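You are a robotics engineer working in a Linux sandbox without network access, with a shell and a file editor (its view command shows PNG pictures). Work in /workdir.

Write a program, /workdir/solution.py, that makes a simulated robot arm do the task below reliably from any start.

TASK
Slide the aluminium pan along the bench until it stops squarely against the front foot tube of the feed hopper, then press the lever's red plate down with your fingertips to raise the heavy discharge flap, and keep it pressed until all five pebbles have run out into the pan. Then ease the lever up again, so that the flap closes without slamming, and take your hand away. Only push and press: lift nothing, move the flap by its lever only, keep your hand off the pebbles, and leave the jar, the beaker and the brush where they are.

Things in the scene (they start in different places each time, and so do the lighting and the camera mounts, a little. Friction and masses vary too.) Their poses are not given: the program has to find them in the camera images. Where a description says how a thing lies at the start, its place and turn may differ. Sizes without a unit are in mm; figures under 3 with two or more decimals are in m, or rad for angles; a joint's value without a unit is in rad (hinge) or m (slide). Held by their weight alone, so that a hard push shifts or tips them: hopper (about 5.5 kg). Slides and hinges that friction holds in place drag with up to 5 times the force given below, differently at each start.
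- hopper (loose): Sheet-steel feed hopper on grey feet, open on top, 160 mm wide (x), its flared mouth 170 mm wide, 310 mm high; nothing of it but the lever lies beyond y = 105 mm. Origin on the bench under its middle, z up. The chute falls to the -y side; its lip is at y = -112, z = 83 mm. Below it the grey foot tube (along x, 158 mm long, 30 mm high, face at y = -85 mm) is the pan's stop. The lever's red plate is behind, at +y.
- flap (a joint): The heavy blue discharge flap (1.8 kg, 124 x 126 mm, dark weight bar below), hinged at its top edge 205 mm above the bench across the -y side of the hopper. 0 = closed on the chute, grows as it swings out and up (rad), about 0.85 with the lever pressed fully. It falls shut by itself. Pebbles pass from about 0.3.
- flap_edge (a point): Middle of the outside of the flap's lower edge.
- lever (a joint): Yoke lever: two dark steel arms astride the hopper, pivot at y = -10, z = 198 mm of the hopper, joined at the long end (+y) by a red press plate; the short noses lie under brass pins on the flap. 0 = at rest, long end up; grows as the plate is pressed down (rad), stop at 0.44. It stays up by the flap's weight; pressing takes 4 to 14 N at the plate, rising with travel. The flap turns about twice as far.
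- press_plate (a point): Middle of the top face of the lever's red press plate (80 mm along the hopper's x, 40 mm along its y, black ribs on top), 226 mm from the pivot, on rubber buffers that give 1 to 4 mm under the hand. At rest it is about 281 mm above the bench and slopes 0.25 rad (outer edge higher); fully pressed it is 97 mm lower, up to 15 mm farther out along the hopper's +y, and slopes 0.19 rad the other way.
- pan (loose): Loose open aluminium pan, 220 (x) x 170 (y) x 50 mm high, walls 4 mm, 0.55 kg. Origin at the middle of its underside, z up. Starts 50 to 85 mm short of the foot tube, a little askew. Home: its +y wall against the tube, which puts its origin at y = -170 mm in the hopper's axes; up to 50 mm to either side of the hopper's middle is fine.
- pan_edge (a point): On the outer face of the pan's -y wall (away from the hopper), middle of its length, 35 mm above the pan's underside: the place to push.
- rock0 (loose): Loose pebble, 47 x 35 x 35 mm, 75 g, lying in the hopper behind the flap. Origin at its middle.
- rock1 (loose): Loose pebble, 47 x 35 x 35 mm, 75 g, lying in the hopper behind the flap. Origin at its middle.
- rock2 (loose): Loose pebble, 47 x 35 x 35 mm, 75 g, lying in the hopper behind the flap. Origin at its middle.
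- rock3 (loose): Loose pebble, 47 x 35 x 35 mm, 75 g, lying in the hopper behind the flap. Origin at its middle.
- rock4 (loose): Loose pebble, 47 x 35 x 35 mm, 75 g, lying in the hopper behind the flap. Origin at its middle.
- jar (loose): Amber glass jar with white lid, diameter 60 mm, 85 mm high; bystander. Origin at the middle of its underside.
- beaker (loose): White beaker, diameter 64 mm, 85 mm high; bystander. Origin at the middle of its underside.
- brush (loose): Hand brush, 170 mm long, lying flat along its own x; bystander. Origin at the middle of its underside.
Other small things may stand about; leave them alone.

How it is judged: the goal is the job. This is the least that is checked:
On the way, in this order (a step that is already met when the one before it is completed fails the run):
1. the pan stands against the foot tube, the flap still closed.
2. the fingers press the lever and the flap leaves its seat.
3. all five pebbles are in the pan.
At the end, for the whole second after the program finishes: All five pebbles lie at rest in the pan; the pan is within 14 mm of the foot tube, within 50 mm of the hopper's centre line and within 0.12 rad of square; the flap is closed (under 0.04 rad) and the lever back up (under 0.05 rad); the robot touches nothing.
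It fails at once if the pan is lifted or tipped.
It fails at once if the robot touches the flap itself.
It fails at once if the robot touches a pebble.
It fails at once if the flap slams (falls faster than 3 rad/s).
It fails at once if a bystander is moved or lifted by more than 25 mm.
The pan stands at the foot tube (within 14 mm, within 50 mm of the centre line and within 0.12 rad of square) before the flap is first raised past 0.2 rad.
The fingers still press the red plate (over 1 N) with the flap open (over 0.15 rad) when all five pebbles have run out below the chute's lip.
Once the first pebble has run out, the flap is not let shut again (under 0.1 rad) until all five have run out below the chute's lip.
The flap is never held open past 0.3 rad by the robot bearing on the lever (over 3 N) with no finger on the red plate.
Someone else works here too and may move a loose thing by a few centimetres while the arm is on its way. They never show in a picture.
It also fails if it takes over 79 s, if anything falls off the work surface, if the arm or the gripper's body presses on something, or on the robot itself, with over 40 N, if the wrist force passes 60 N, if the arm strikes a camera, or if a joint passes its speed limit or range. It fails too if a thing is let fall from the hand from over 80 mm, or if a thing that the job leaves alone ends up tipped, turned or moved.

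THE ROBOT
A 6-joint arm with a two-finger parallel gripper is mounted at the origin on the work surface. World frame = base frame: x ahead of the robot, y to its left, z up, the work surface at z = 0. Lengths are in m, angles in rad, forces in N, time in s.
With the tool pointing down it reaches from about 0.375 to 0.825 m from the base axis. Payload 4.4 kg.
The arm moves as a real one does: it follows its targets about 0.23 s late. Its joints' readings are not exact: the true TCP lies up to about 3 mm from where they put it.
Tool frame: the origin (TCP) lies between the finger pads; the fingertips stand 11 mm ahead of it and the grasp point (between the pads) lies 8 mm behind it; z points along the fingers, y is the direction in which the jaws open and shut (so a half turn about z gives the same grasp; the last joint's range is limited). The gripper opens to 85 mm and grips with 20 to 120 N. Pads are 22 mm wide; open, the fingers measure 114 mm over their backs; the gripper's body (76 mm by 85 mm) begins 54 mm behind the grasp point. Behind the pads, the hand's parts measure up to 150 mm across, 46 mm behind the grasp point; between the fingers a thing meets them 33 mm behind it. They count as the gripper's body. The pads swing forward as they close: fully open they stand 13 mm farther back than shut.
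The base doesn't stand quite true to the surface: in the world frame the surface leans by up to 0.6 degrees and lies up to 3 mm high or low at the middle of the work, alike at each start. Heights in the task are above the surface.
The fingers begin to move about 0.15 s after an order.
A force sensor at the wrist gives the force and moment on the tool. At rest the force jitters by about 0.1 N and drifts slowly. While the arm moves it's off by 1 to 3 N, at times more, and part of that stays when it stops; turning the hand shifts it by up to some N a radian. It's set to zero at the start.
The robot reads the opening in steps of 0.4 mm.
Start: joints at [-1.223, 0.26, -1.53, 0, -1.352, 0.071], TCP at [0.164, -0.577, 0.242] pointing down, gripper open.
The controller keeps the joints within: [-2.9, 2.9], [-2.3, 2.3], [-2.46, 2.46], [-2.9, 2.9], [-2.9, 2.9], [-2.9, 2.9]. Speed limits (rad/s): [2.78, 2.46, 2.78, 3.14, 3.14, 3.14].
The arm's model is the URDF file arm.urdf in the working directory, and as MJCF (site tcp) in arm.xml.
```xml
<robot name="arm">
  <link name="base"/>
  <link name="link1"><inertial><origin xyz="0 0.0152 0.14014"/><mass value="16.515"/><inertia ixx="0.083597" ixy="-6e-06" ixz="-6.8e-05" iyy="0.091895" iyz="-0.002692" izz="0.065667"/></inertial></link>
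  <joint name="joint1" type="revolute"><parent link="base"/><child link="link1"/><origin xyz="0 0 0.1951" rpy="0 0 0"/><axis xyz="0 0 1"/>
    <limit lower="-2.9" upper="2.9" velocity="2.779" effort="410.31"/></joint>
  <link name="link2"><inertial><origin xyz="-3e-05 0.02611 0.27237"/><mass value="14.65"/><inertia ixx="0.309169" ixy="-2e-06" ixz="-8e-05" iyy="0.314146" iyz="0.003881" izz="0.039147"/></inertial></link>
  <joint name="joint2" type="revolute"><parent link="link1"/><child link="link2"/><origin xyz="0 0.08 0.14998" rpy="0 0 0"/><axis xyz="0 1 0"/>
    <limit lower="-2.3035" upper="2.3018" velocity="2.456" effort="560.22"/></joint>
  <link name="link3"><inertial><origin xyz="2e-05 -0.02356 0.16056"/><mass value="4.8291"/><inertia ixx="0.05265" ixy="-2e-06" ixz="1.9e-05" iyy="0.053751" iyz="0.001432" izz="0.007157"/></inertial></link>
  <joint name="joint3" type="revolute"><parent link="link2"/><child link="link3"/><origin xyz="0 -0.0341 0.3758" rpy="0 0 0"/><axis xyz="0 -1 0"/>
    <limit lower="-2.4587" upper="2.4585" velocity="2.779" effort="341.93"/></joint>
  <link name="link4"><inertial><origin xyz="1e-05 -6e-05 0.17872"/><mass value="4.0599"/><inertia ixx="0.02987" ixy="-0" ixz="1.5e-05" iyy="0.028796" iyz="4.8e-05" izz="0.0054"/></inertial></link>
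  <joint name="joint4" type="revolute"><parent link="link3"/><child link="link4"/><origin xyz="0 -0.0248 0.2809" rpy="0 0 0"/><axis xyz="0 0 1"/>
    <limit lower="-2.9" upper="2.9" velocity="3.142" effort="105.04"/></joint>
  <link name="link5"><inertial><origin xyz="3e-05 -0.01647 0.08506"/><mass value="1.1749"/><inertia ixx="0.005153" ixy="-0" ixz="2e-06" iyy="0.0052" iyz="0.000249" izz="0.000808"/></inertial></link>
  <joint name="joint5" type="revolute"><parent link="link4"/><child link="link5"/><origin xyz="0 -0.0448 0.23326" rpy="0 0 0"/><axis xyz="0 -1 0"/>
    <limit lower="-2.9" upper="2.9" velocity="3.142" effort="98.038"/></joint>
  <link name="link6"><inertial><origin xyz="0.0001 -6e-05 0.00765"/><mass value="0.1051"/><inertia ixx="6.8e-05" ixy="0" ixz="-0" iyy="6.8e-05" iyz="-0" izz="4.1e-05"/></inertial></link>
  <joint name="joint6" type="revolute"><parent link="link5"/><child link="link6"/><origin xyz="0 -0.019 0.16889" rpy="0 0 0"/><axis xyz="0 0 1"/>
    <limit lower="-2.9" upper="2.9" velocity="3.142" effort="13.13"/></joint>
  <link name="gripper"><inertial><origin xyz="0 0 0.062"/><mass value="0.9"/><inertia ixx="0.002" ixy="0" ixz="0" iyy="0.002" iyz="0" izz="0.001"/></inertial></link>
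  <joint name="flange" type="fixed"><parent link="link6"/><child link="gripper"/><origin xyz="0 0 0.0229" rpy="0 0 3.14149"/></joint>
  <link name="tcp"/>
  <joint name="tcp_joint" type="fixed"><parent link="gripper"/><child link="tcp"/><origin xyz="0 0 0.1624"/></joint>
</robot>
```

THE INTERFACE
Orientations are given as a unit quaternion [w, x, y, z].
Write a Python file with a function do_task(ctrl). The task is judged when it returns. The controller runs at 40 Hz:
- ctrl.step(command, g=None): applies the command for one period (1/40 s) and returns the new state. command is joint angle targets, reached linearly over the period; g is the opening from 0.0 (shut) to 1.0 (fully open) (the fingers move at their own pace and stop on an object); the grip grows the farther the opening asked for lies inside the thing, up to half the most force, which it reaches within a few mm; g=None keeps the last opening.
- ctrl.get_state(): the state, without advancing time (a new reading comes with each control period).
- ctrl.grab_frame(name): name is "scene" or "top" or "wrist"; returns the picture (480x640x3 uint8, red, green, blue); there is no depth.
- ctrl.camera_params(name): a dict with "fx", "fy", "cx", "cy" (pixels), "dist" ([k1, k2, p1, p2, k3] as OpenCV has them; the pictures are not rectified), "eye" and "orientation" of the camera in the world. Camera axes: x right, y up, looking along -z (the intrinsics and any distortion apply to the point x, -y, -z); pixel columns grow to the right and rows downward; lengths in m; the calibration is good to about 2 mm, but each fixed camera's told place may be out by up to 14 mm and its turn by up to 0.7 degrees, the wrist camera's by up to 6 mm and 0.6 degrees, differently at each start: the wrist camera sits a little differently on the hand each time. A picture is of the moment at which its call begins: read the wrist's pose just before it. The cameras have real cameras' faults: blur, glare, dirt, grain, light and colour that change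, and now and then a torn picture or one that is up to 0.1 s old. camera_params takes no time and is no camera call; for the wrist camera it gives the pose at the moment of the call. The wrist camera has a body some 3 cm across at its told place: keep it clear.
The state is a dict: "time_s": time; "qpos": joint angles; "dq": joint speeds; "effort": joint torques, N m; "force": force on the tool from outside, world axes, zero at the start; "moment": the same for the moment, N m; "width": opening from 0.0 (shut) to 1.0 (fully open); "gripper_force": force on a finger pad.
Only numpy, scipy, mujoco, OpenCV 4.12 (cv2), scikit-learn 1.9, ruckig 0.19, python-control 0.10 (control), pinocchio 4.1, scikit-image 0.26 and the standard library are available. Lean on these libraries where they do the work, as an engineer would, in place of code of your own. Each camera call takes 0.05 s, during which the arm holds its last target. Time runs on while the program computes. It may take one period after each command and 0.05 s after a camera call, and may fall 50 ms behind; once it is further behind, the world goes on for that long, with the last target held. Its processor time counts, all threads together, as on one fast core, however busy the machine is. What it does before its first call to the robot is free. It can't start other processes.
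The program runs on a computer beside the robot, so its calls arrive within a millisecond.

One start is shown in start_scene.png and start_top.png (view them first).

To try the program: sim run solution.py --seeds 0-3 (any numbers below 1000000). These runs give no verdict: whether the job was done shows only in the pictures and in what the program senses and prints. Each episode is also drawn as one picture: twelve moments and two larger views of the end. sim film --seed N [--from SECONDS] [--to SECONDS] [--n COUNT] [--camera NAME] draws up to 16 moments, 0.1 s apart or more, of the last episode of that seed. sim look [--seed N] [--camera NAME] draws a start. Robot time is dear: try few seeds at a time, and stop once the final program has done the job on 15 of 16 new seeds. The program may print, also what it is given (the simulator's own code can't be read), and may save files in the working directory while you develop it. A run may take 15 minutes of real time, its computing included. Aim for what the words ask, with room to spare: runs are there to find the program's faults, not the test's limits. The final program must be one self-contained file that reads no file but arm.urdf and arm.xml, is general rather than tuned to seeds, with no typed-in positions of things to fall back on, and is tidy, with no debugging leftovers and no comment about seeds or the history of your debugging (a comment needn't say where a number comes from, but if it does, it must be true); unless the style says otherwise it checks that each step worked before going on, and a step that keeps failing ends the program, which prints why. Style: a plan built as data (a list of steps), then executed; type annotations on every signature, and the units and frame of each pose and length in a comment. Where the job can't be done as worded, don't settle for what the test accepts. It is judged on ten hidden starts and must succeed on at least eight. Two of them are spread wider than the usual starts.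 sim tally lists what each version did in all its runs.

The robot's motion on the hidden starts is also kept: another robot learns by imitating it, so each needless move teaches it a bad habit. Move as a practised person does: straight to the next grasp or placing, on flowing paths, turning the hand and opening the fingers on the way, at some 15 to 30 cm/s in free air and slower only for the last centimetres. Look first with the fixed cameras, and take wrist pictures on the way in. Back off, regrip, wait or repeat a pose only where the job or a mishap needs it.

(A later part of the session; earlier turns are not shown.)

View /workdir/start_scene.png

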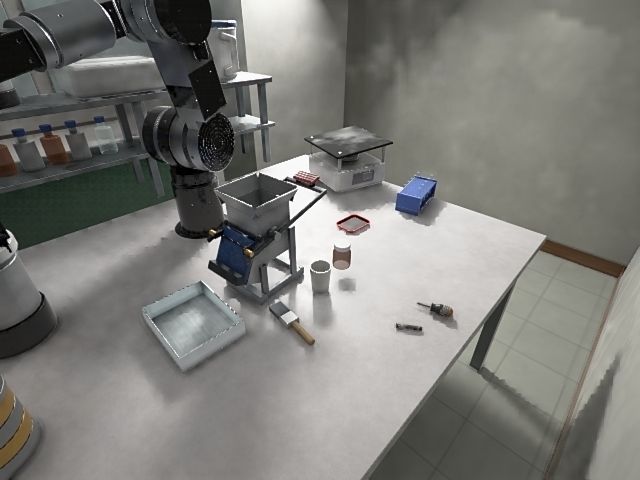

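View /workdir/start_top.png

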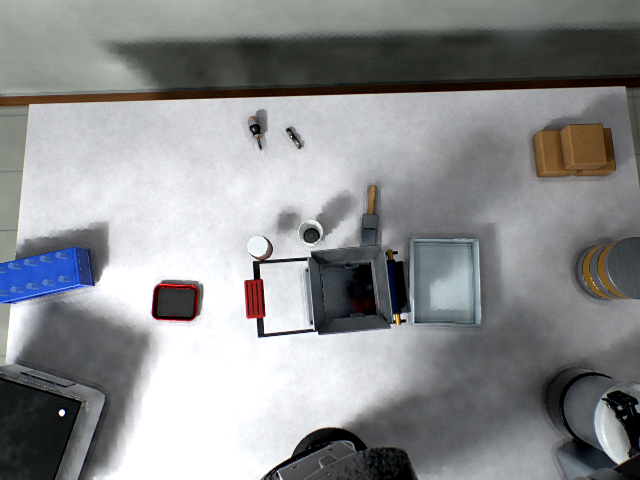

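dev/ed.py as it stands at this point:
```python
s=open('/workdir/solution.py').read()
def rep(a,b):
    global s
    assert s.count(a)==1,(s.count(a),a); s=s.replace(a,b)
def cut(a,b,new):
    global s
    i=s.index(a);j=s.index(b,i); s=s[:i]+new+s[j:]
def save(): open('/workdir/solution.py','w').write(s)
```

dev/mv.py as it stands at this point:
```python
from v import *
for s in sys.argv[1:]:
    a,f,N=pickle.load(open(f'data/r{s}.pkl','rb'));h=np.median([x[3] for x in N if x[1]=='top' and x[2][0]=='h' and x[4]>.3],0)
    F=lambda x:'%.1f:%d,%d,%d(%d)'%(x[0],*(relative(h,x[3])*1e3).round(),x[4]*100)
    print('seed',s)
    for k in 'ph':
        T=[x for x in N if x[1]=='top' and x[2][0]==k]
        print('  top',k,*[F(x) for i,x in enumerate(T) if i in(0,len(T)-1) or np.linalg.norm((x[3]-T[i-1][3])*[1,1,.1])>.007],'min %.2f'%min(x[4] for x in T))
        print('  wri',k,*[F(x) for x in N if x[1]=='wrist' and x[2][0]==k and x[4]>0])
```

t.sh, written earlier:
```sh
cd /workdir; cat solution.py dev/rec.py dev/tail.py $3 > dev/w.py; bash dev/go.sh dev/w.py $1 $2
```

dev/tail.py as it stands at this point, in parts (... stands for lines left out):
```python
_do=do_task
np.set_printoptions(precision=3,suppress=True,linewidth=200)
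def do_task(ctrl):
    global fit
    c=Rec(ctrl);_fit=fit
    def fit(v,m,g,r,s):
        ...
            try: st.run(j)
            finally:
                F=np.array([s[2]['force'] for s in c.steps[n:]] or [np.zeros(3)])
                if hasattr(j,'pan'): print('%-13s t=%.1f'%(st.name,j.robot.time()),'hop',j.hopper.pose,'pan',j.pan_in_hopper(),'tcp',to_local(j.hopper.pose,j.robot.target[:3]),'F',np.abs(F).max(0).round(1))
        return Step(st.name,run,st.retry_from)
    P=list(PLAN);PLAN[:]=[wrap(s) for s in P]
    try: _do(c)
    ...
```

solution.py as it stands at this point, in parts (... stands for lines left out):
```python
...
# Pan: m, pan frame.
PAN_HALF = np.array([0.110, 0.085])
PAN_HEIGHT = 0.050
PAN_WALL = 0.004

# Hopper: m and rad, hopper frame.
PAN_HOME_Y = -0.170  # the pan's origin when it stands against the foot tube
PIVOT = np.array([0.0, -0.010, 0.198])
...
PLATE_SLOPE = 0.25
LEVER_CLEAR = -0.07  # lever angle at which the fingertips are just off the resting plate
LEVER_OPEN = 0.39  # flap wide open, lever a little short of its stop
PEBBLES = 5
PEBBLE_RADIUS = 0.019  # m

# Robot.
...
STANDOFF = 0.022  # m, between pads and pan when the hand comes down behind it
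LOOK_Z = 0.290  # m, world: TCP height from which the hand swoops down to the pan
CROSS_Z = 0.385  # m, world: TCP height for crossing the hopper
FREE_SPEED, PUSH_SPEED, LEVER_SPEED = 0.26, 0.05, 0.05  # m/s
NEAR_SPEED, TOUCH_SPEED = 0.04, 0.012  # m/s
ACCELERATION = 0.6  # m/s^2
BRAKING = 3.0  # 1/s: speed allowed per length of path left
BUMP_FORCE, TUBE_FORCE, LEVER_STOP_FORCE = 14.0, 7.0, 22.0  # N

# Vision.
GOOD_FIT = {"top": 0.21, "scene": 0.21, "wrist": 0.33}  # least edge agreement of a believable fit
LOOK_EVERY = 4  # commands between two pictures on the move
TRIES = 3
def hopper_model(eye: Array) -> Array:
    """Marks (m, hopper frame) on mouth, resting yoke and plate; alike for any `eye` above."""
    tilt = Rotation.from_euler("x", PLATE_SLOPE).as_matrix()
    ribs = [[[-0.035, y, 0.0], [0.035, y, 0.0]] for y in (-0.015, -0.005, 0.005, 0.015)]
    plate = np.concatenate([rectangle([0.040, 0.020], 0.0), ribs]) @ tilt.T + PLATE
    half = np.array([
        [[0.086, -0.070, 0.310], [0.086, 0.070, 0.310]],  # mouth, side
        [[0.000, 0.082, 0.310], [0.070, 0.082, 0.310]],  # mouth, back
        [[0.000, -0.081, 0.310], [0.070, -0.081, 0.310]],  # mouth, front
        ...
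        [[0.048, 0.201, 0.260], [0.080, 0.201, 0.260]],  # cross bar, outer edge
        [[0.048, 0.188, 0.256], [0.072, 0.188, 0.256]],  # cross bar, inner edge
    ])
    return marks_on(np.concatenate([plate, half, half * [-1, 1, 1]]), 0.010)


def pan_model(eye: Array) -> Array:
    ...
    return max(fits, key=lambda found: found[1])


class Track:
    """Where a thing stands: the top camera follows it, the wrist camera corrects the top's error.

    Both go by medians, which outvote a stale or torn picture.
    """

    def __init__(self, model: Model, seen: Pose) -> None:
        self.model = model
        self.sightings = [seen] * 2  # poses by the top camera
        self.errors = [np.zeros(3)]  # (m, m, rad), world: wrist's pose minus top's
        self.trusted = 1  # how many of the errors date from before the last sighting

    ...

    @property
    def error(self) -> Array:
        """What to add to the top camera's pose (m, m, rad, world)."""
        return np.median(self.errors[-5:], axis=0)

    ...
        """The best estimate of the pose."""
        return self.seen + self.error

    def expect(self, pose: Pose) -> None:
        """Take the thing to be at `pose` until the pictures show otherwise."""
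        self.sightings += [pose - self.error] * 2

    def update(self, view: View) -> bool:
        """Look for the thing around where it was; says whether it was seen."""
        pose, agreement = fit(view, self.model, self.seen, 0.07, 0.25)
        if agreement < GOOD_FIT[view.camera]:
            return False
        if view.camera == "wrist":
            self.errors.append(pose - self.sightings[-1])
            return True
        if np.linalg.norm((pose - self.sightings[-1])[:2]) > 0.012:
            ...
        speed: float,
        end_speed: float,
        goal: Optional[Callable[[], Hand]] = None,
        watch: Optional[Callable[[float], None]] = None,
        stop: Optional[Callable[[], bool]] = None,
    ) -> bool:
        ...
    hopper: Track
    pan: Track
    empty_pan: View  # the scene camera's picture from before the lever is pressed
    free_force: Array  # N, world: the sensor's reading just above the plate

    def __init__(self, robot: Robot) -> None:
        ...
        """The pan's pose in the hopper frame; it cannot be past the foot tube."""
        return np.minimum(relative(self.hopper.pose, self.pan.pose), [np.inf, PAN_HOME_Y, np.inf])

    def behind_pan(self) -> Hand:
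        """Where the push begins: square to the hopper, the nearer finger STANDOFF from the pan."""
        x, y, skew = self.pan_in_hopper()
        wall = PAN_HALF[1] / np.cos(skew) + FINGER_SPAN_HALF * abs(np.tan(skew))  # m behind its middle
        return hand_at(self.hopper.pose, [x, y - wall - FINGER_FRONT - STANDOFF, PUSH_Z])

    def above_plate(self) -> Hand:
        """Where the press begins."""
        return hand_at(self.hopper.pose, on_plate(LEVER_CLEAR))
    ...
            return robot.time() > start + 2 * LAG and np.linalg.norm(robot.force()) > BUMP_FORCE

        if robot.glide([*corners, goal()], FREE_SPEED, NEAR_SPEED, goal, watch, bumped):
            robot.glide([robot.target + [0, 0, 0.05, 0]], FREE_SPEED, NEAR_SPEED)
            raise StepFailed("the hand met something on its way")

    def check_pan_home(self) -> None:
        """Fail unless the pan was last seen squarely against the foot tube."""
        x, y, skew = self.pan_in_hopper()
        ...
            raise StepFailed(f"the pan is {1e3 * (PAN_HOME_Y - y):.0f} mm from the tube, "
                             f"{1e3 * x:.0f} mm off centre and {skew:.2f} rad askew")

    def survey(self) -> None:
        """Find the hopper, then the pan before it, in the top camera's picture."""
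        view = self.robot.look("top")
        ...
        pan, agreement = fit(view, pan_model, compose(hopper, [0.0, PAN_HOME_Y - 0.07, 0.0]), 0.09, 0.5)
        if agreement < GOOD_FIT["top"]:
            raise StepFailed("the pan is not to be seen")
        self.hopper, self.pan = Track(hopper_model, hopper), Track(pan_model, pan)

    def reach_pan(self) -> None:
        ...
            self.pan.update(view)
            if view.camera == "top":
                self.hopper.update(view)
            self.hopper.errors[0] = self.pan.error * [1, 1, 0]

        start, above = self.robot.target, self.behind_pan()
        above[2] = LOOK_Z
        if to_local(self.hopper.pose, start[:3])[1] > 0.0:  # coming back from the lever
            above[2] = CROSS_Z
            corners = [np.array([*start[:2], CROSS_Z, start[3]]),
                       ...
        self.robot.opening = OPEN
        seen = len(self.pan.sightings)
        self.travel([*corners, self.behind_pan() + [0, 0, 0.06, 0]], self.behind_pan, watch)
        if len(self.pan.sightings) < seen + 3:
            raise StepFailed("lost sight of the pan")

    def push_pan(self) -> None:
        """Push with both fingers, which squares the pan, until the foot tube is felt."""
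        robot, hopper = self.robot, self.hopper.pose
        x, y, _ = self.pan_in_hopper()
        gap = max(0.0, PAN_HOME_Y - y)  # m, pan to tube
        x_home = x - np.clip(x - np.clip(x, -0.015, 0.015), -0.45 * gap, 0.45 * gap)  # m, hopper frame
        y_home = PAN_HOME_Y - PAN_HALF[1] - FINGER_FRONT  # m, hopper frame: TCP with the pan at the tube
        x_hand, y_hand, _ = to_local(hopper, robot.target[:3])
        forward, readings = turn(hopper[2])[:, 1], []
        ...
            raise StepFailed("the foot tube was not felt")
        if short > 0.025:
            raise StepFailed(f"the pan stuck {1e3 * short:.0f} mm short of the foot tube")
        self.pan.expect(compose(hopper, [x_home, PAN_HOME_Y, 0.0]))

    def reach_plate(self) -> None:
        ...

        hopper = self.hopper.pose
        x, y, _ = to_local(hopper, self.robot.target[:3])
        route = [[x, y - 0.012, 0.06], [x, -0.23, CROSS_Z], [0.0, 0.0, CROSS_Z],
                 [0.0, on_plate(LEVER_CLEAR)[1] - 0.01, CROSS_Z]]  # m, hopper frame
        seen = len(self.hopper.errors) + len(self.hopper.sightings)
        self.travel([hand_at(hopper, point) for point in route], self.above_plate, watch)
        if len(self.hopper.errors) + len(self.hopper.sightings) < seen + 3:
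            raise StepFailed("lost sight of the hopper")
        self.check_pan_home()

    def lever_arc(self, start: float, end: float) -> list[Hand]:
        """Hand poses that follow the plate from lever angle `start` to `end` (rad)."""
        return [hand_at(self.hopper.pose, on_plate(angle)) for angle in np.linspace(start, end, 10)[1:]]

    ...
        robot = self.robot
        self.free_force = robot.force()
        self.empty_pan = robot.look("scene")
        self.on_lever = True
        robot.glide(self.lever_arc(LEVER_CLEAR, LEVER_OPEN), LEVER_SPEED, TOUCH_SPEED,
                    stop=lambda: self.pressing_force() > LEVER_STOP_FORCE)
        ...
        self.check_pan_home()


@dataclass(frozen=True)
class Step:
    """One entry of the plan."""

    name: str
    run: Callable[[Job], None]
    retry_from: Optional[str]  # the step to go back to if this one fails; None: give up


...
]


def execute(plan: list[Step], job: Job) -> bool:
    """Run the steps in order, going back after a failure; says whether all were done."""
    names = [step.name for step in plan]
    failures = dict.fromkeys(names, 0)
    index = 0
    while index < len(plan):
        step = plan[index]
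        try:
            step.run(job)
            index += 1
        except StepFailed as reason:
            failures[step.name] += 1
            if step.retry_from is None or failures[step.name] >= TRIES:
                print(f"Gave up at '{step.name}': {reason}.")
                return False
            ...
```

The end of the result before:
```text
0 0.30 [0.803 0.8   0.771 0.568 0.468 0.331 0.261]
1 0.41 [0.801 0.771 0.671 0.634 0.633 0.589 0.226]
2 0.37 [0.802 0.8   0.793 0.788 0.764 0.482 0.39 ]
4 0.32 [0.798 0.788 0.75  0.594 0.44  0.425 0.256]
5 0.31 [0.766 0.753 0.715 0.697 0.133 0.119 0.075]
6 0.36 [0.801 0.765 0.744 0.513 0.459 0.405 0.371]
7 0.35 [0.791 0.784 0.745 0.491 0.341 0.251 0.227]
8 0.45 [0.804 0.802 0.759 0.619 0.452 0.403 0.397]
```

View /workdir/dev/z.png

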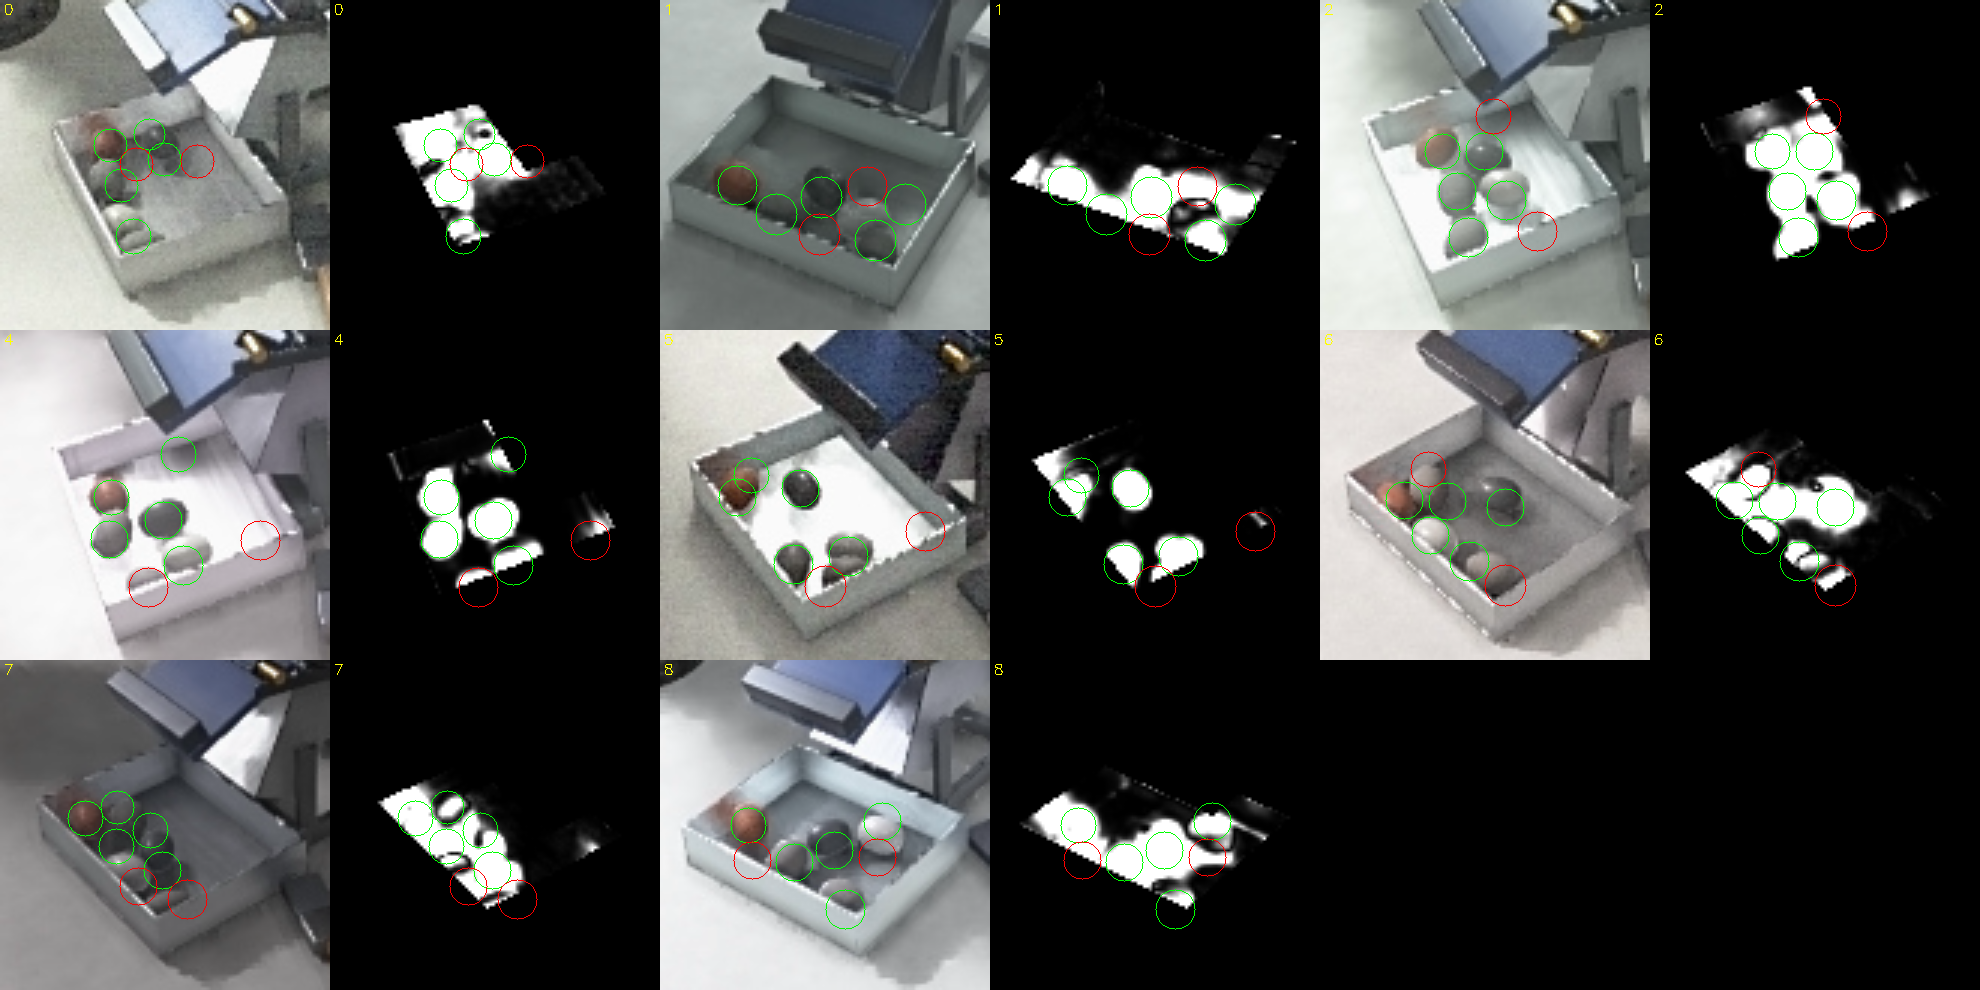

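```bash
cd /workdir/dev; python3 - <<'E'
from ed import *
rep('(-0.015, -0.005, 0.005, 0.015)','(-0.0165, -0.0055, 0.0055, 0.0165)')
cut('        [[0.086, -0.070','    ])\n    return marks_on','''        [[0.085, -0.070, 0.310], [0.085, 0.070, 0.310]],  # mouth, side
        [[0.000, 0.081, 0.310], [0.070, 0.081, 0.310]],  # mouth, back
        [[0.000, -0.080, 0.310], [0.070, -0.080, 0.310]],  # mouth, front
        [[0.081, 0.115, 0.237], [0.081, 0.198, 0.259]],  # lever arm, outer edge
        [[0.076, 0.115, 0.225], [0.076, 0.185, 0.243]],  # lever arm, inner edge
        [[0.048, 0.202, 0.260], [0.080, 0.202, 0.260]],  # cross bar, outer edge
        [[0.048, 0.190, 0.250], [0.072, 0.190, 0.250]],  # cross bar, inner edge
''')
rep('PEBBLES = 5\n','')
rep('{"top": 0.21, "scene": 0.21, "wrist": 0.33}','{"top": 0.24, "wrist": 0.35}')
rep('14.0, 7.0, 22.0','14.0, 7.0, 25.0')
rep('0.26, 0.05, 0.05','0.26, 0.05, 0.06')
rep('class Track:','''def pan_change(before: View, after: View, pan: Pose) -> float:
    """How much of the pan's inside differs between two views from one camera, in pebble areas.

    `pan` is the pose as that camera sees it. The part that the flap can hide is left out.
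    """
    def outline(*parts: Array) -> Array:
        pixels = after.project(to_world(pan, np.concatenate(parts)[:, 0])).round().astype(np.int32)
        return cv2.fillConvexPoly(np.zeros(after.image.shape[:2], np.uint8), cv2.convexHull(pixels), 1) > 0

    flap = [rectangle([0.09, 0.04], z) + [0.0, 0.055, 0.0] for z in (0.07, 0.20)]  # m, pan frame
    inside = outline(rectangle(PAN_HALF - 0.009, PAN_HEIGHT)) & ~outline(*flap)
    around = outline(rectangle(PAN_HALF + 0.08, 0.0))
    old, new = (np.log(cv2.GaussianBlur(view.image, (0, 0), 1.2) + np.float32(15)) for view in (before, after))
    change = new - old
    change = np.abs(change - np.median(change[around], axis=0)).max(axis=2)  # less the change of light
    changed = change[inside] > max(0.12, 4 * np.median(change[around]))
    radius = PEBBLE_RADIUS * after.focal / np.linalg.norm(to_local(pan, after.eye))  # px
    return float(changed.sum() / (np.pi * radius**2))


class Track:''')
rep('''    def __init__(self, model: Model, seen: Pose) -> None:
        self.model = model
''','''    def __init__(self, model: Model, spot: Array, seen: Pose) -> None:
        self.model = model
        self.spot = spot  # m, thing's frame: where it will be touched, and the error is measured
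''')
rep("# (m, m, rad), world: wrist's pose minus top's","# m, world: the spot by the wrist camera less by the top one")
rep("top camera's pose (m, m, rad, world)","top camera's pose (m, world; nothing in yaw)")
rep('self.errors.append(pose - self.sightings[-1])','self.errors.append(to_world(pose, self.spot) - to_world(self.sightings[-1], self.spot))')
rep('Track(hopper_model, hopper), Track(pan_model, pan)','Track(hopper_model, PLATE, hopper), Track(pan_model, PAN_EDGE, pan)')
rep('PAN_WALL = 0.004\n','PAN_WALL = 0.004\nPAN_EDGE = np.array([0.0, -0.085, 0.035])  # the place to push\n')
rep('self.pan.error * [1, 1, 0]','self.pan.error')
cut('    def behind_pan','    def above_plate','''    def push_line(self) -> tuple[float, float]:
        """The hand's x (m, hopper frame) at the start and at the end of the push.

        A pan well off the centre line is pushed on a slant, from a little to the outer side.
        """
        x, y, skew = self.pan_in_hopper()
        edge = x + PAN_HALF[1] * np.sin(skew)  # m, hopper frame: middle of the wall to push
        gap = max(0.001, PAN_HOME_Y - y)  # m, pan to tube
        slant = np.clip((edge - np.clip(edge, -0.015, 0.015)) / gap, -0.7, 0.7)
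        start = edge + 0.04 * slant
        return start, start - slant * gap

    def behind_pan(self) -> Hand:
        """Where the push begins: square to the hopper, the nearer finger STANDOFF from the pan."""
        x, y, skew = self.pan_in_hopper()
        start, _ = self.push_line()
        fingers = start + np.array([-FINGER_SPAN_HALF, FINGER_SPAN_HALF])  # m, hopper frame: their x
        wall = y - PAN_HALF[1] / np.cos(skew) + (fingers - x) * np.tan(skew)  # m, hopper frame: its y there
        return hand_at(self.hopper.pose, [start, wall.min() - FINGER_FRONT - STANDOFF, PUSH_Z])

''')
cut('    def check_pan_home','    def survey','''    def pan_offset(self) -> Pose:
        """The pan's pose less its home pose (m, m, rad, hopper frame), both by the top camera."""
        return relative(self.hopper.seen, self.pan.seen) - [0.0, PAN_HOME_Y, 0.0]

    def pan_is_home(self) -> bool:
        """Whether the pan was last seen squarely against the foot tube."""
        x, y, skew = self.pan_offset()
        return bool(y > -0.013 and abs(x) < 0.046 and abs(skew) < 0.09)

    def pan_knocked_away(self) -> bool:
        """Whether the pan has left the tube since the lever was pressed."""
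        return bool(self.pan_offset()[1] < self.seated_y - 0.009)

''')
rep('''        x, y, _ = self.pan_in_hopper()
        gap = max(0.0, PAN_HOME_Y - y)  # m, pan to tube
        x_home = x - np.clip(x - np.clip(x, -0.015, 0.015), -0.45 * gap, 0.45 * gap)  # m, hopper frame
''','''        _, x_home = self.push_line()
''')
rep('self.pan.expect(compose(hopper, [x_home, PAN_HOME_Y, 0.0]))','self.pan.expect(compose(self.hopper.seen, [x_home, PAN_HOME_Y, 0.0]))')
cut('    def expect','    def update','''    def expect(self, seen: Pose) -> None:
        """Take `seen` as the top camera's pose of the thing until its pictures show otherwise."""
        self.sightings += [seen] * 2
        self.trusted = len(self.errors)

''')
rep("[1] > 0.0:  # coming back from the lever","[1] > -0.2:  # coming back over the hopper")
rep('''        route = [[x, y - 0.012, 0.06], [x, -0.23, CROSS_Z], [0.0, 0.0, CROSS_Z],
                 [0.0, on_plate(LEVER_CLEAR)[1] - 0.01, CROSS_Z]]  # m, hopper frame
''','''        route = [[0.0, on_plate(LEVER_CLEAR)[1] - 0.01, CROSS_Z]]  # m, hopper frame
        if y < 0.0:  # coming from the pan
            route = [[x, y - 0.012, 0.06], [x, -0.23, CROSS_Z], [0.0, 0.0, CROSS_Z], *route]
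''')
rep('''            raise StepFailed("lost sight of the hopper")
        self.check_pan_home()''','''            raise StepFailed("lost sight of the hopper")
        if not self.pan_is_home():
            x, y, skew = self.pan_offset()
            raise StepFailed(f"the pan is {-1e3 * y:.0f} mm from the tube, "
                             f"{1e3 * x:.0f} mm off centre and {skew:.2f} rad askew")''')
rep('< seen + 3:\n            raise StepFailed("lost sight of the hopper")','< seen + 2:\n            raise StepFailed("lost sight of the hopper")')
rep("    free_force: Array ","    seated_y: float  # m, hopper frame: the pan's offset before the lever is pressed\n    free_force: Array ")
cut('        self.on_lever = True','@dataclass(frozen','''        self.seated_y = self.pan_offset()[1]
        self.on_lever = True
        robot.glide(self.lever_arc(LEVER_CLEAR, LEVER_OPEN), LEVER_SPEED, 2 * TOUCH_SPEED,
                    stop=lambda: self.pressing_force() > LEVER_STOP_FORCE)
        stuck = robot.target[2] > on_plate(LEVER_OPEN / 2)[2]
        if stuck or self.pressing_force() < 3.0:
            self.release_lever()
            raise StepFailed("the lever did not give way" if stuck else "the fingers missed the plate")

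    def await_pebbles(self) -> None:
        """Keep the flap wide open until pebbles lie in the pan and nothing moves there any more."""
        robot = self.robot
        view = robot.look("scene")
        pan, _ = fit(view, pan_model, self.pan.pose, 0.07, 0.1)
        deadline, quiet = robot.time() + 3.0, 0
        while quiet < 2:
            robot.hold(0.2)
            previous, view = view, robot.look("scene")
            arrived = pan_change(self.empty_pan, view, pan) > 2.0
            quiet = quiet + 1 if arrived and pan_change(previous, view, pan) < 0.5 else 0
            if self.pressing_force() < 2.0:
                raise StepFailed("the fingers lost the plate")
            if quiet == 0 and robot.time() > deadline:
                raise StepFailed("the pebbles have not come to rest" if arrived else "no pebbles show in the pan")

    def release_lever(self) -> None:
        """Let the plate rise under the fingers until the flap is shut, then lift the hand away."""
        robot = self.robot
        arc = [hand for hand in self.lever_arc(LEVER_OPEN, LEVER_CLEAR) if hand[2] > robot.target[2]]
        robot.glide(arc or [self.above_plate()], LEVER_SPEED, LEVER_SPEED)
        self.on_lever = False
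        robot.glide([robot.target + LIFT], FREE_SPEED, NEAR_SPEED,
                    watch=lambda _: self.pan.update(robot.look("top")))

    def confirm_closed(self) -> None:
        """Check that the lever stands at rest again, clear of the hand."""
        self.robot.hold(LAG)
        self.pan.update(self.robot.look("top"))
        if not self.hopper.update(self.robot.look("wrist")) or self.pressing_force() > 4.0:
            raise StepFailed("the lever is not back up and free")

    def leave_pan(self) -> None:
        """Lift the hand away from behind the pan."""
        back = self.robot.target - 0.015 * np.append(turn(self.hopper.pose[2])[:, 1], 0.0)
        self.robot.glide([back, back + 2 * LIFT], FREE_SPEED, NEAR_SPEED)
        self.robot.hold(LAG)


''')
rep('Callable[[float], None]] = None','Callable[[float], object]] = None')
rep('robot.target + [0, 0, 0.05, 0]','robot.target + LIFT')
rep('FREE_SPEED, PUSH_SPEED, LEVER_SPEED =','LIFT = np.array([0.0, 0.0, 0.05, 0.0])  # m, world: takes the hand clear of what it touched\nFREE_SPEED, PUSH_SPEED, LEVER_SPEED =')
cut('    retry_from: Optional','def execute','''    retry_from: str  # the step to go back to if this one fails
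    needed: Optional[Callable[[Job], bool]] = None  # if given and false, the plan ends before this step


PLAN = [
    Step("survey", Job.survey, "survey"),
    Step("reach pan", Job.reach_pan, "reach pan"),
    Step("push pan", Job.push_pan, "reach pan"),
    Step("reach plate", Job.reach_plate, "reach pan"),
    Step("press lever", Job.press_lever, "reach plate"),
    Step("await pebbles", Job.await_pebbles, "await pebbles"),
    Step("release lever", Job.release_lever, "release lever"),
    Step("confirm closed", Job.confirm_closed, "confirm closed"),
    Step("return to pan", Job.reach_pan, "return to pan", needed=Job.pan_knocked_away),
    Step("reseat pan", Job.push_pan, "return to pan"),
    Step("leave pan", Job.leave_pan, "leave pan"),
]


''')
rep('''        step = plan[index]
''','''        step = plan[index]
        if step.needed and not step.needed(job):
            break
''')
rep('step.retry_from is None or ','')
save()
E
python3 - <<'E'
s=open('tail.py').read()
s=s.replace('st.retry_from)','st.retry_from,st.needed)').replace('j.pan_in_hopper()','j.pan_offset()').replace('global fit','global fit,pan_change').replace("    def wrap","    _pc=pan_change;PC=[]\n    def pan_change(*a):\n        PC.append(round(_pc(*a),2));return PC[-1]\n    def wrap").replace('fit=_fit;','fit=_fit;pan_change=_pc;print("change",PC);')
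open('tail.py','w').write(s)
E
bash t.sh 9-14 | grep -v -e drawn -e release -e survey; python3 mv.py 9 10 11 12 13 14
```

```text
seed 9: ran (16.31 s, 0.18 s of it while the program computed)
  peaks (forces smoothed over 0.04 s; joint_speed as a share of its limit): {'wrist_N': 15.09, 'joint_speed': 0.2}
  printed:
    reach pan     t=3.4 hop [0.471 0.052 0.158] pan [ 0.01  -0.057  0.107] tcp [ 0.022 -0.355  0.025] F [2.1 2.1 2.6]
    push pan      t=5.9 hop [0.471 0.052 0.158] pan [0.018 0.    0.   ] tcp [ 0.018 -0.282  0.025] F [ 4.5 10.1  3.1]
    reach plate   t=9.4 hop [0.47  0.049 0.182] pan [ 0.012 -0.004 -0.015] tcp [-0.     0.194  0.31 ] F [2.9 6.6 2.8]
    press lever   t=11.3 hop [0.47  0.049 0.182] pan [ 0.012 -0.004 -0.015] tcp [0.    0.216 0.207] F [ 2.3  7.6 11.8]
    await pebbles t=12.2 hop [0.47  0.049 0.182] pan [ 0.012 -0.004 -0.015] tcp [0.    0.216 0.207] F [ 3.   8.7 12.4]
    confirm closed t=14.9 hop [0.469 0.048 0.182] pan [ 0.011 -0.005 -0.015] tcp [0.    0.194 0.36 ] F [0.5 0.5 0.4]
    Done.
    change [4.93, 0.8, 4.92, 0.05, 4.92, 0.0]
seed 10: ran (16.97 s, 0.15 s of it while the program computed)
  peaks (forces smoothed over 0.04 s; joint_speed as a share of its limit): {'wrist_N': 16.02, 'joint_speed': 0.26}
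  printed:
    reach pan     t=3.0 hop [ 0.546 -0.009 -0.22 ] pan [-0.006 -0.074  0.08 ] tcp [-0.001 -0.37   0.025] F [1.9 2.  2.2]
    push pan      t=6.8 hop [ 0.546 -0.009 -0.22 ] pan [ 0. -0.  0.] tcp [ 0.    -0.27   0.025] F [ 5.2 12.8  1.8]
    reach plate   t=10.4 hop [ 0.54   0.005 -0.23 ] pan [ 0.006 -0.003  0.006] tcp [-0.     0.194  0.31 ] F [ 2.2 10.9  2.5]
    press lever   t=12.3 hop [ 0.54   0.005 -0.23 ] pan [ 0.006 -0.003  0.006] tcp [-0.     0.216  0.207] F [ 3.5  6.1 12.4]
    await pebbles t=12.8 hop [ 0.54   0.005 -0.23 ] pan [ 0.006 -0.003  0.006] tcp [-0.     0.216  0.207] F [ 2.9  5.7 13.1]
    confirm closed t=15.6 hop [ 0.54   0.005 -0.23 ] pan [ 0.005 -0.003  0.006] tcp [0.    0.194 0.36 ] F [0.7 0.5 0.5]
    Done.
    change [9.24, 0.0, 9.24, 0.0]
seed 11: ran (16.78 s, 0.13 s of it while the program computed)
  peaks (forces smoothed over 0.04 s; joint_speed as a share of its limit): {'wrist_N': 14.25, 'joint_speed': 0.29}
  printed:
    reach pan     t=3.5 hop [ 0.586  0.097 -0.301] pan [-0.016 -0.059 -0.066] tcp [-0.026 -0.355  0.025] F [1.9 1.9 2.3]
    push pan      t=6.1 hop [ 0.586  0.097 -0.301] pan [-0.019  0.     0.   ] tcp [-0.02  -0.28   0.025] F [ 6.4 16.7  4.4]
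    reach plate   t=9.7 hop [ 0.584  0.097 -0.301] pan [-0.029 -0.     0.066] tcp [0.001 0.194 0.31 ] F [3.1 8.8 2.3]
    press lever   t=11.6 hop [ 0.584  0.097 -0.301] pan [-0.029 -0.     0.066] tcp [0.    0.216 0.207] F [4.1 4.9 9.3]
    await pebbles t=12.7 hop [ 0.584  0.097 -0.301] pan [-0.029 -0.     0.066] tcp [0.    0.216 0.207] F [ 3.2  4.3 10.1]
    confirm closed t=15.4 hop [ 0.582  0.097 -0.301] pan [-0.033 -0.003  0.042] tcp [0.002 0.195 0.36 ] F [0.7 0.4 1. ]
    Done.
    change [8.52, 2.5, 8.36, 1.2, 8.28, 0.0, 8.23, 0.0]
seed 12: ran (16.89 s, 0.17 s of it while the program computed)
  peaks (forces smoothed over 0.04 s; joint_speed as a share of its limit): {'wrist_N': 15.81, 'joint_speed': 0.25}
  printed:
    reach pan     t=3.6 hop [ 0.595  0.155 -0.208] pan [-0.006 -0.076 -0.064] tcp [-0.011 -0.372  0.025] F [2.5 2.1 2. ]
    push pan      t=6.5 hop [ 0.595  0.155 -0.208] pan [-0.011  0.     0.   ] tcp [-0.011 -0.28   0.025] F [ 6.  20.   2.7]
    reach plate   t=10.1 hop [ 0.594  0.153 -0.213] pan [-0.012 -0.002 -0.005] tcp [0.    0.196 0.31 ] F [ 4.  11.5  2.2]
    press lever   t=12.0 hop [ 0.594  0.153 -0.213] pan [-0.012 -0.002 -0.005] tcp [-0.     0.216  0.207] F [3.5 2.7 9.8]
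    await pebbles t=12.8 hop [ 0.594  0.153 -0.213] pan [-0.012 -0.002 -0.005] tcp [-0.     0.216  0.207] F [ 3.2  3.6 10.3]
    confirm closed t=15.5 hop [ 0.593  0.152 -0.213] pan [-0.012 -0.006  0.008] tcp [0.001 0.194 0.36 ] F [1.3 0.7 0.4]
    Done.
    change [4.59, 2.21, 4.51, 0.0, 4.53, 0.26]
seed 13: ran (16.86 s, 0.13 s of it while the program computed)
  peaks (forces smoothed over 0.04 s; joint_speed as a share of its limit): {'wrist_N': 14.85, 'joint_speed': 0.24}
  printed:
    reach pan     t=3.6 hop [ 0.603  0.104 -0.158] pan [-0.015 -0.059 -0.105] tcp [-0.029 -0.357  0.025] F [2.6 1.9 1.8]
    push pan      t=6.2 hop [ 0.603  0.104 -0.158] pan [-0.021  0.     0.   ] tcp [-0.021 -0.282  0.025] F [ 3.3 15.6  2. ]
    reach plate   t=9.7 hop [ 0.601  0.099 -0.163] pan [-0.022  0.     0.01 ] tcp [0.    0.194 0.31 ] F [ 2.6 10.9  1.9]
    press lever   t=11.7 hop [ 0.601  0.099 -0.163] pan [-0.022  0.     0.01 ] tcp [0.    0.216 0.207] F [ 2.8  3.6 11.1]
    await pebbles t=12.7 hop [ 0.601  0.099 -0.163] pan [-0.022  0.     0.01 ] tcp [0.    0.216 0.207] F [ 2.4  4.2 11.5]
    confirm closed t=15.4 hop [ 0.6    0.099 -0.163] pan [-0.023 -0.004  0.007] tcp [0.001 0.194 0.36 ] F [0.7 0.4 0.6]
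    Done.
    change [5.26, 3.25, 5.07, 1.91, 5.11, 0.13, 5.11, 0.0]
seed 14: ran (16.53 s, 0.23 s of it while the program computed)
  peaks (forces smoothed over 0.04 s; joint_speed as a share of its limit): {'wrist_N': 12.09, 'joint_speed': 0.18}
  printed:
    reach pan     t=3.9 hop [0.581 0.084 0.237] pan [ 0.008 -0.071  0.054] tcp [ 0.013 -0.366  0.025] F [2.  2.3 2.5]
    push pan      t=6.4 hop [0.581 0.084 0.237] pan [0.013 0.    0.   ] tcp [ 0.013 -0.284  0.025] F [ 1.2 13.4  2.8]
    reach plate   t=9.9 hop [0.584 0.082 0.237] pan [ 0.012 -0.005  0.013] tcp [0.    0.194 0.31 ] F [ 2.2 10.1  2.6]
    press lever   t=11.8 hop [0.584 0.082 0.237] pan [ 0.012 -0.005  0.013] tcp [-0.     0.216  0.207] F [1.8 4.7 9.4]
    await pebbles t=12.4 hop [0.584 0.082 0.237] pan [ 0.012 -0.005  0.013] tcp [-0.     0.216  0.207] F [2.6 5.8 9.7]
    confirm closed t=15.1 hop [0.584 0.082 0.237] pan [ 0.013 -0.007  0.013] tcp [0.001 0.194 0.36 ] F [0.5 0.3 0.7]
    Done.
    change [4.36, 0.19, 3.33, 0.0]
6 run

seed 9
  top p 0.1:15,-228,114(30) 3.2:5,-174,16(17) 8.9:22,-175,9(38) 14.8:20,-176,9(37) min 0.17
  wri p 1.8:5,-228,118(43) 1.9:21,-222,109(44) 2.2:0,-229,114(47) 2.4:5,-228,113(47) 2.6:3,-227,106(46)
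  top h 0.1:0,0,4(41) 0.1:4,131,-3167(21) 0.2:0,0,4(41) 7.8:5,-1,27(33) 9.2:0,-2,0(29) min 0.21
  wri h 8.3:-10,-3,15(39) 8.4:-10,-2,23(42) 8.6:-10,0,19(37) 8.8:-10,4,28(45) 9.1:-10,-4,23(48) 9.3:-11,-4,15(48) 14.9:-12,-5,28(50)
seed 10
  top p 0.1:-2,-245,77(45) 9.8:4,-173,2(40) 15.5:3,-173,2(41) min 0.40
  wri p 1.3:6,-251,63(45) 1.4:8,-251,53(41) 1.8:2,-252,77(40) 1.9:3,-252,77(45) 2.2:3,-252,82(46)
  top h 0.1:-1,0,-11(43) 0.1:132,-25,1558(21) 0.2:-1,0,-11(43) 10.4:0,0,-8(36) min 0.21
  wri h 9.3:3,5,9(40) 9.5:3,16,11(43) 9.6:4,2,9(42) 9.9:4,2,13(47) 10.2:3,4,7(43) 15.6:3,4,24(43)
seed 11
  top p 0.1:-29,-227,-65(39) 2.6:-17,-226,-52(27) 2.8:-17,-233,-38(31) 9.1:-32,-169,66(34) 14.6:-36,-172,7(31) 15.3:-35,-173,33(36) min 0.20
  wri p 1.8:-7,-220,-117(45) 2.0:-8,-218,-100(48) 2.2:-7,-218,-100(47) 2.5:-5,-218,-96(44)
  top h 0.1:-1,0,-4(44) 8.0:14,4,73(35) 8.2:6,1,28(19) 8.3:57,61,267(17) 9.1:-1,-41,4(19) 9.4:-1,0,-4(36) 9.7:-2,1,-4(37) min 0.18
  wri h 8.5:13,9,-5(34) 8.6:13,-63,-81(19) 8.8:14,8,4(40) 8.9:13,5,-9(47) 9.2:12,5,-13(48) 9.5:11,6,-15(48) 15.4:11,6,-2(46)
seed 12
  top p 0.1:-8,-250,-93(50) 9.5:-13,-172,-9(39) 15.4:-13,-175,4(40) min 0.33
  wri p 1.9:-7,-250,-82(44) 2.2:-3,-253,-101(40) 2.4:-4,-254,-97(46) 2.7:-5,-254,-97(47)
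  top h 0.1:0,0,0(50) 0.1:-38,-254,-87(24) 0.3:0,0,0(50) 8.5:4,0,18(27) 8.6:57,21,282(18) 8.8:113,-38,237(16) 9.5:0,1,-4(30) 9.8:0,0,-4(41) min 0.17
  wri h 9.1:3,-3,-4(47) 9.2:3,-3,-4(43) 9.4:3,-6,4(46) 9.7:3,-7,7(48) 10.0:0,-6,-8(48) 15.5:0,-7,13(48)
seed 13
  top p 0.1:-17,-230,-116(41) 9.2:-23,-169,5(33) 15.4:-23,-173,14(30) min 0.27
  wri p 1.7:-13,-223,-131(38) 1.9:-25,-236,-117(47) 2.1:-25,-238,-112(48) 2.3:-29,-237,-112(47) 2.6:-30,-236,-124(46)
  top h 0.1:0,0,0(47) 8.4:78,55,138(14) 9.2:0,0,-6(27) 9.5:0,0,-8(36) min 0.15
  wri h 8.8:-7,-11,5(47) 8.9:-7,-8,4(42) 9.1:-9,-11,0(48) 9.3:-10,-12,0(50) 9.7:-10,-12,-1(48) 15.4:-10,-12,16(48)
seed 14
  top p 0.2:7,-242,50(43) 9.4:10,-175,9(39) 15.1:11,-177,9(37) min 0.23
  wri p 2.3:8,-248,41(46) 2.4:9,-248,37(48) 2.7:6,-248,33(49) 2.9:6,-248,33(45) 3.2:6,-254,39(44)
  top h 0.1:116,-386,-1774(18) 0.1:251,192,-1749(16) 0.1:1,0,4(47) 9.7:1,0,4(38) min 0.17
  wri h 8.8:2,1,-18(39) 9.0:2,-10,-8(44) 9.1:2,-10,-13(45) 9.3:2,-10,-8(48) 9.6:4,1,0(48) 9.9:1,-11,-4(49) 15.1:0,-11,-2(51)
```

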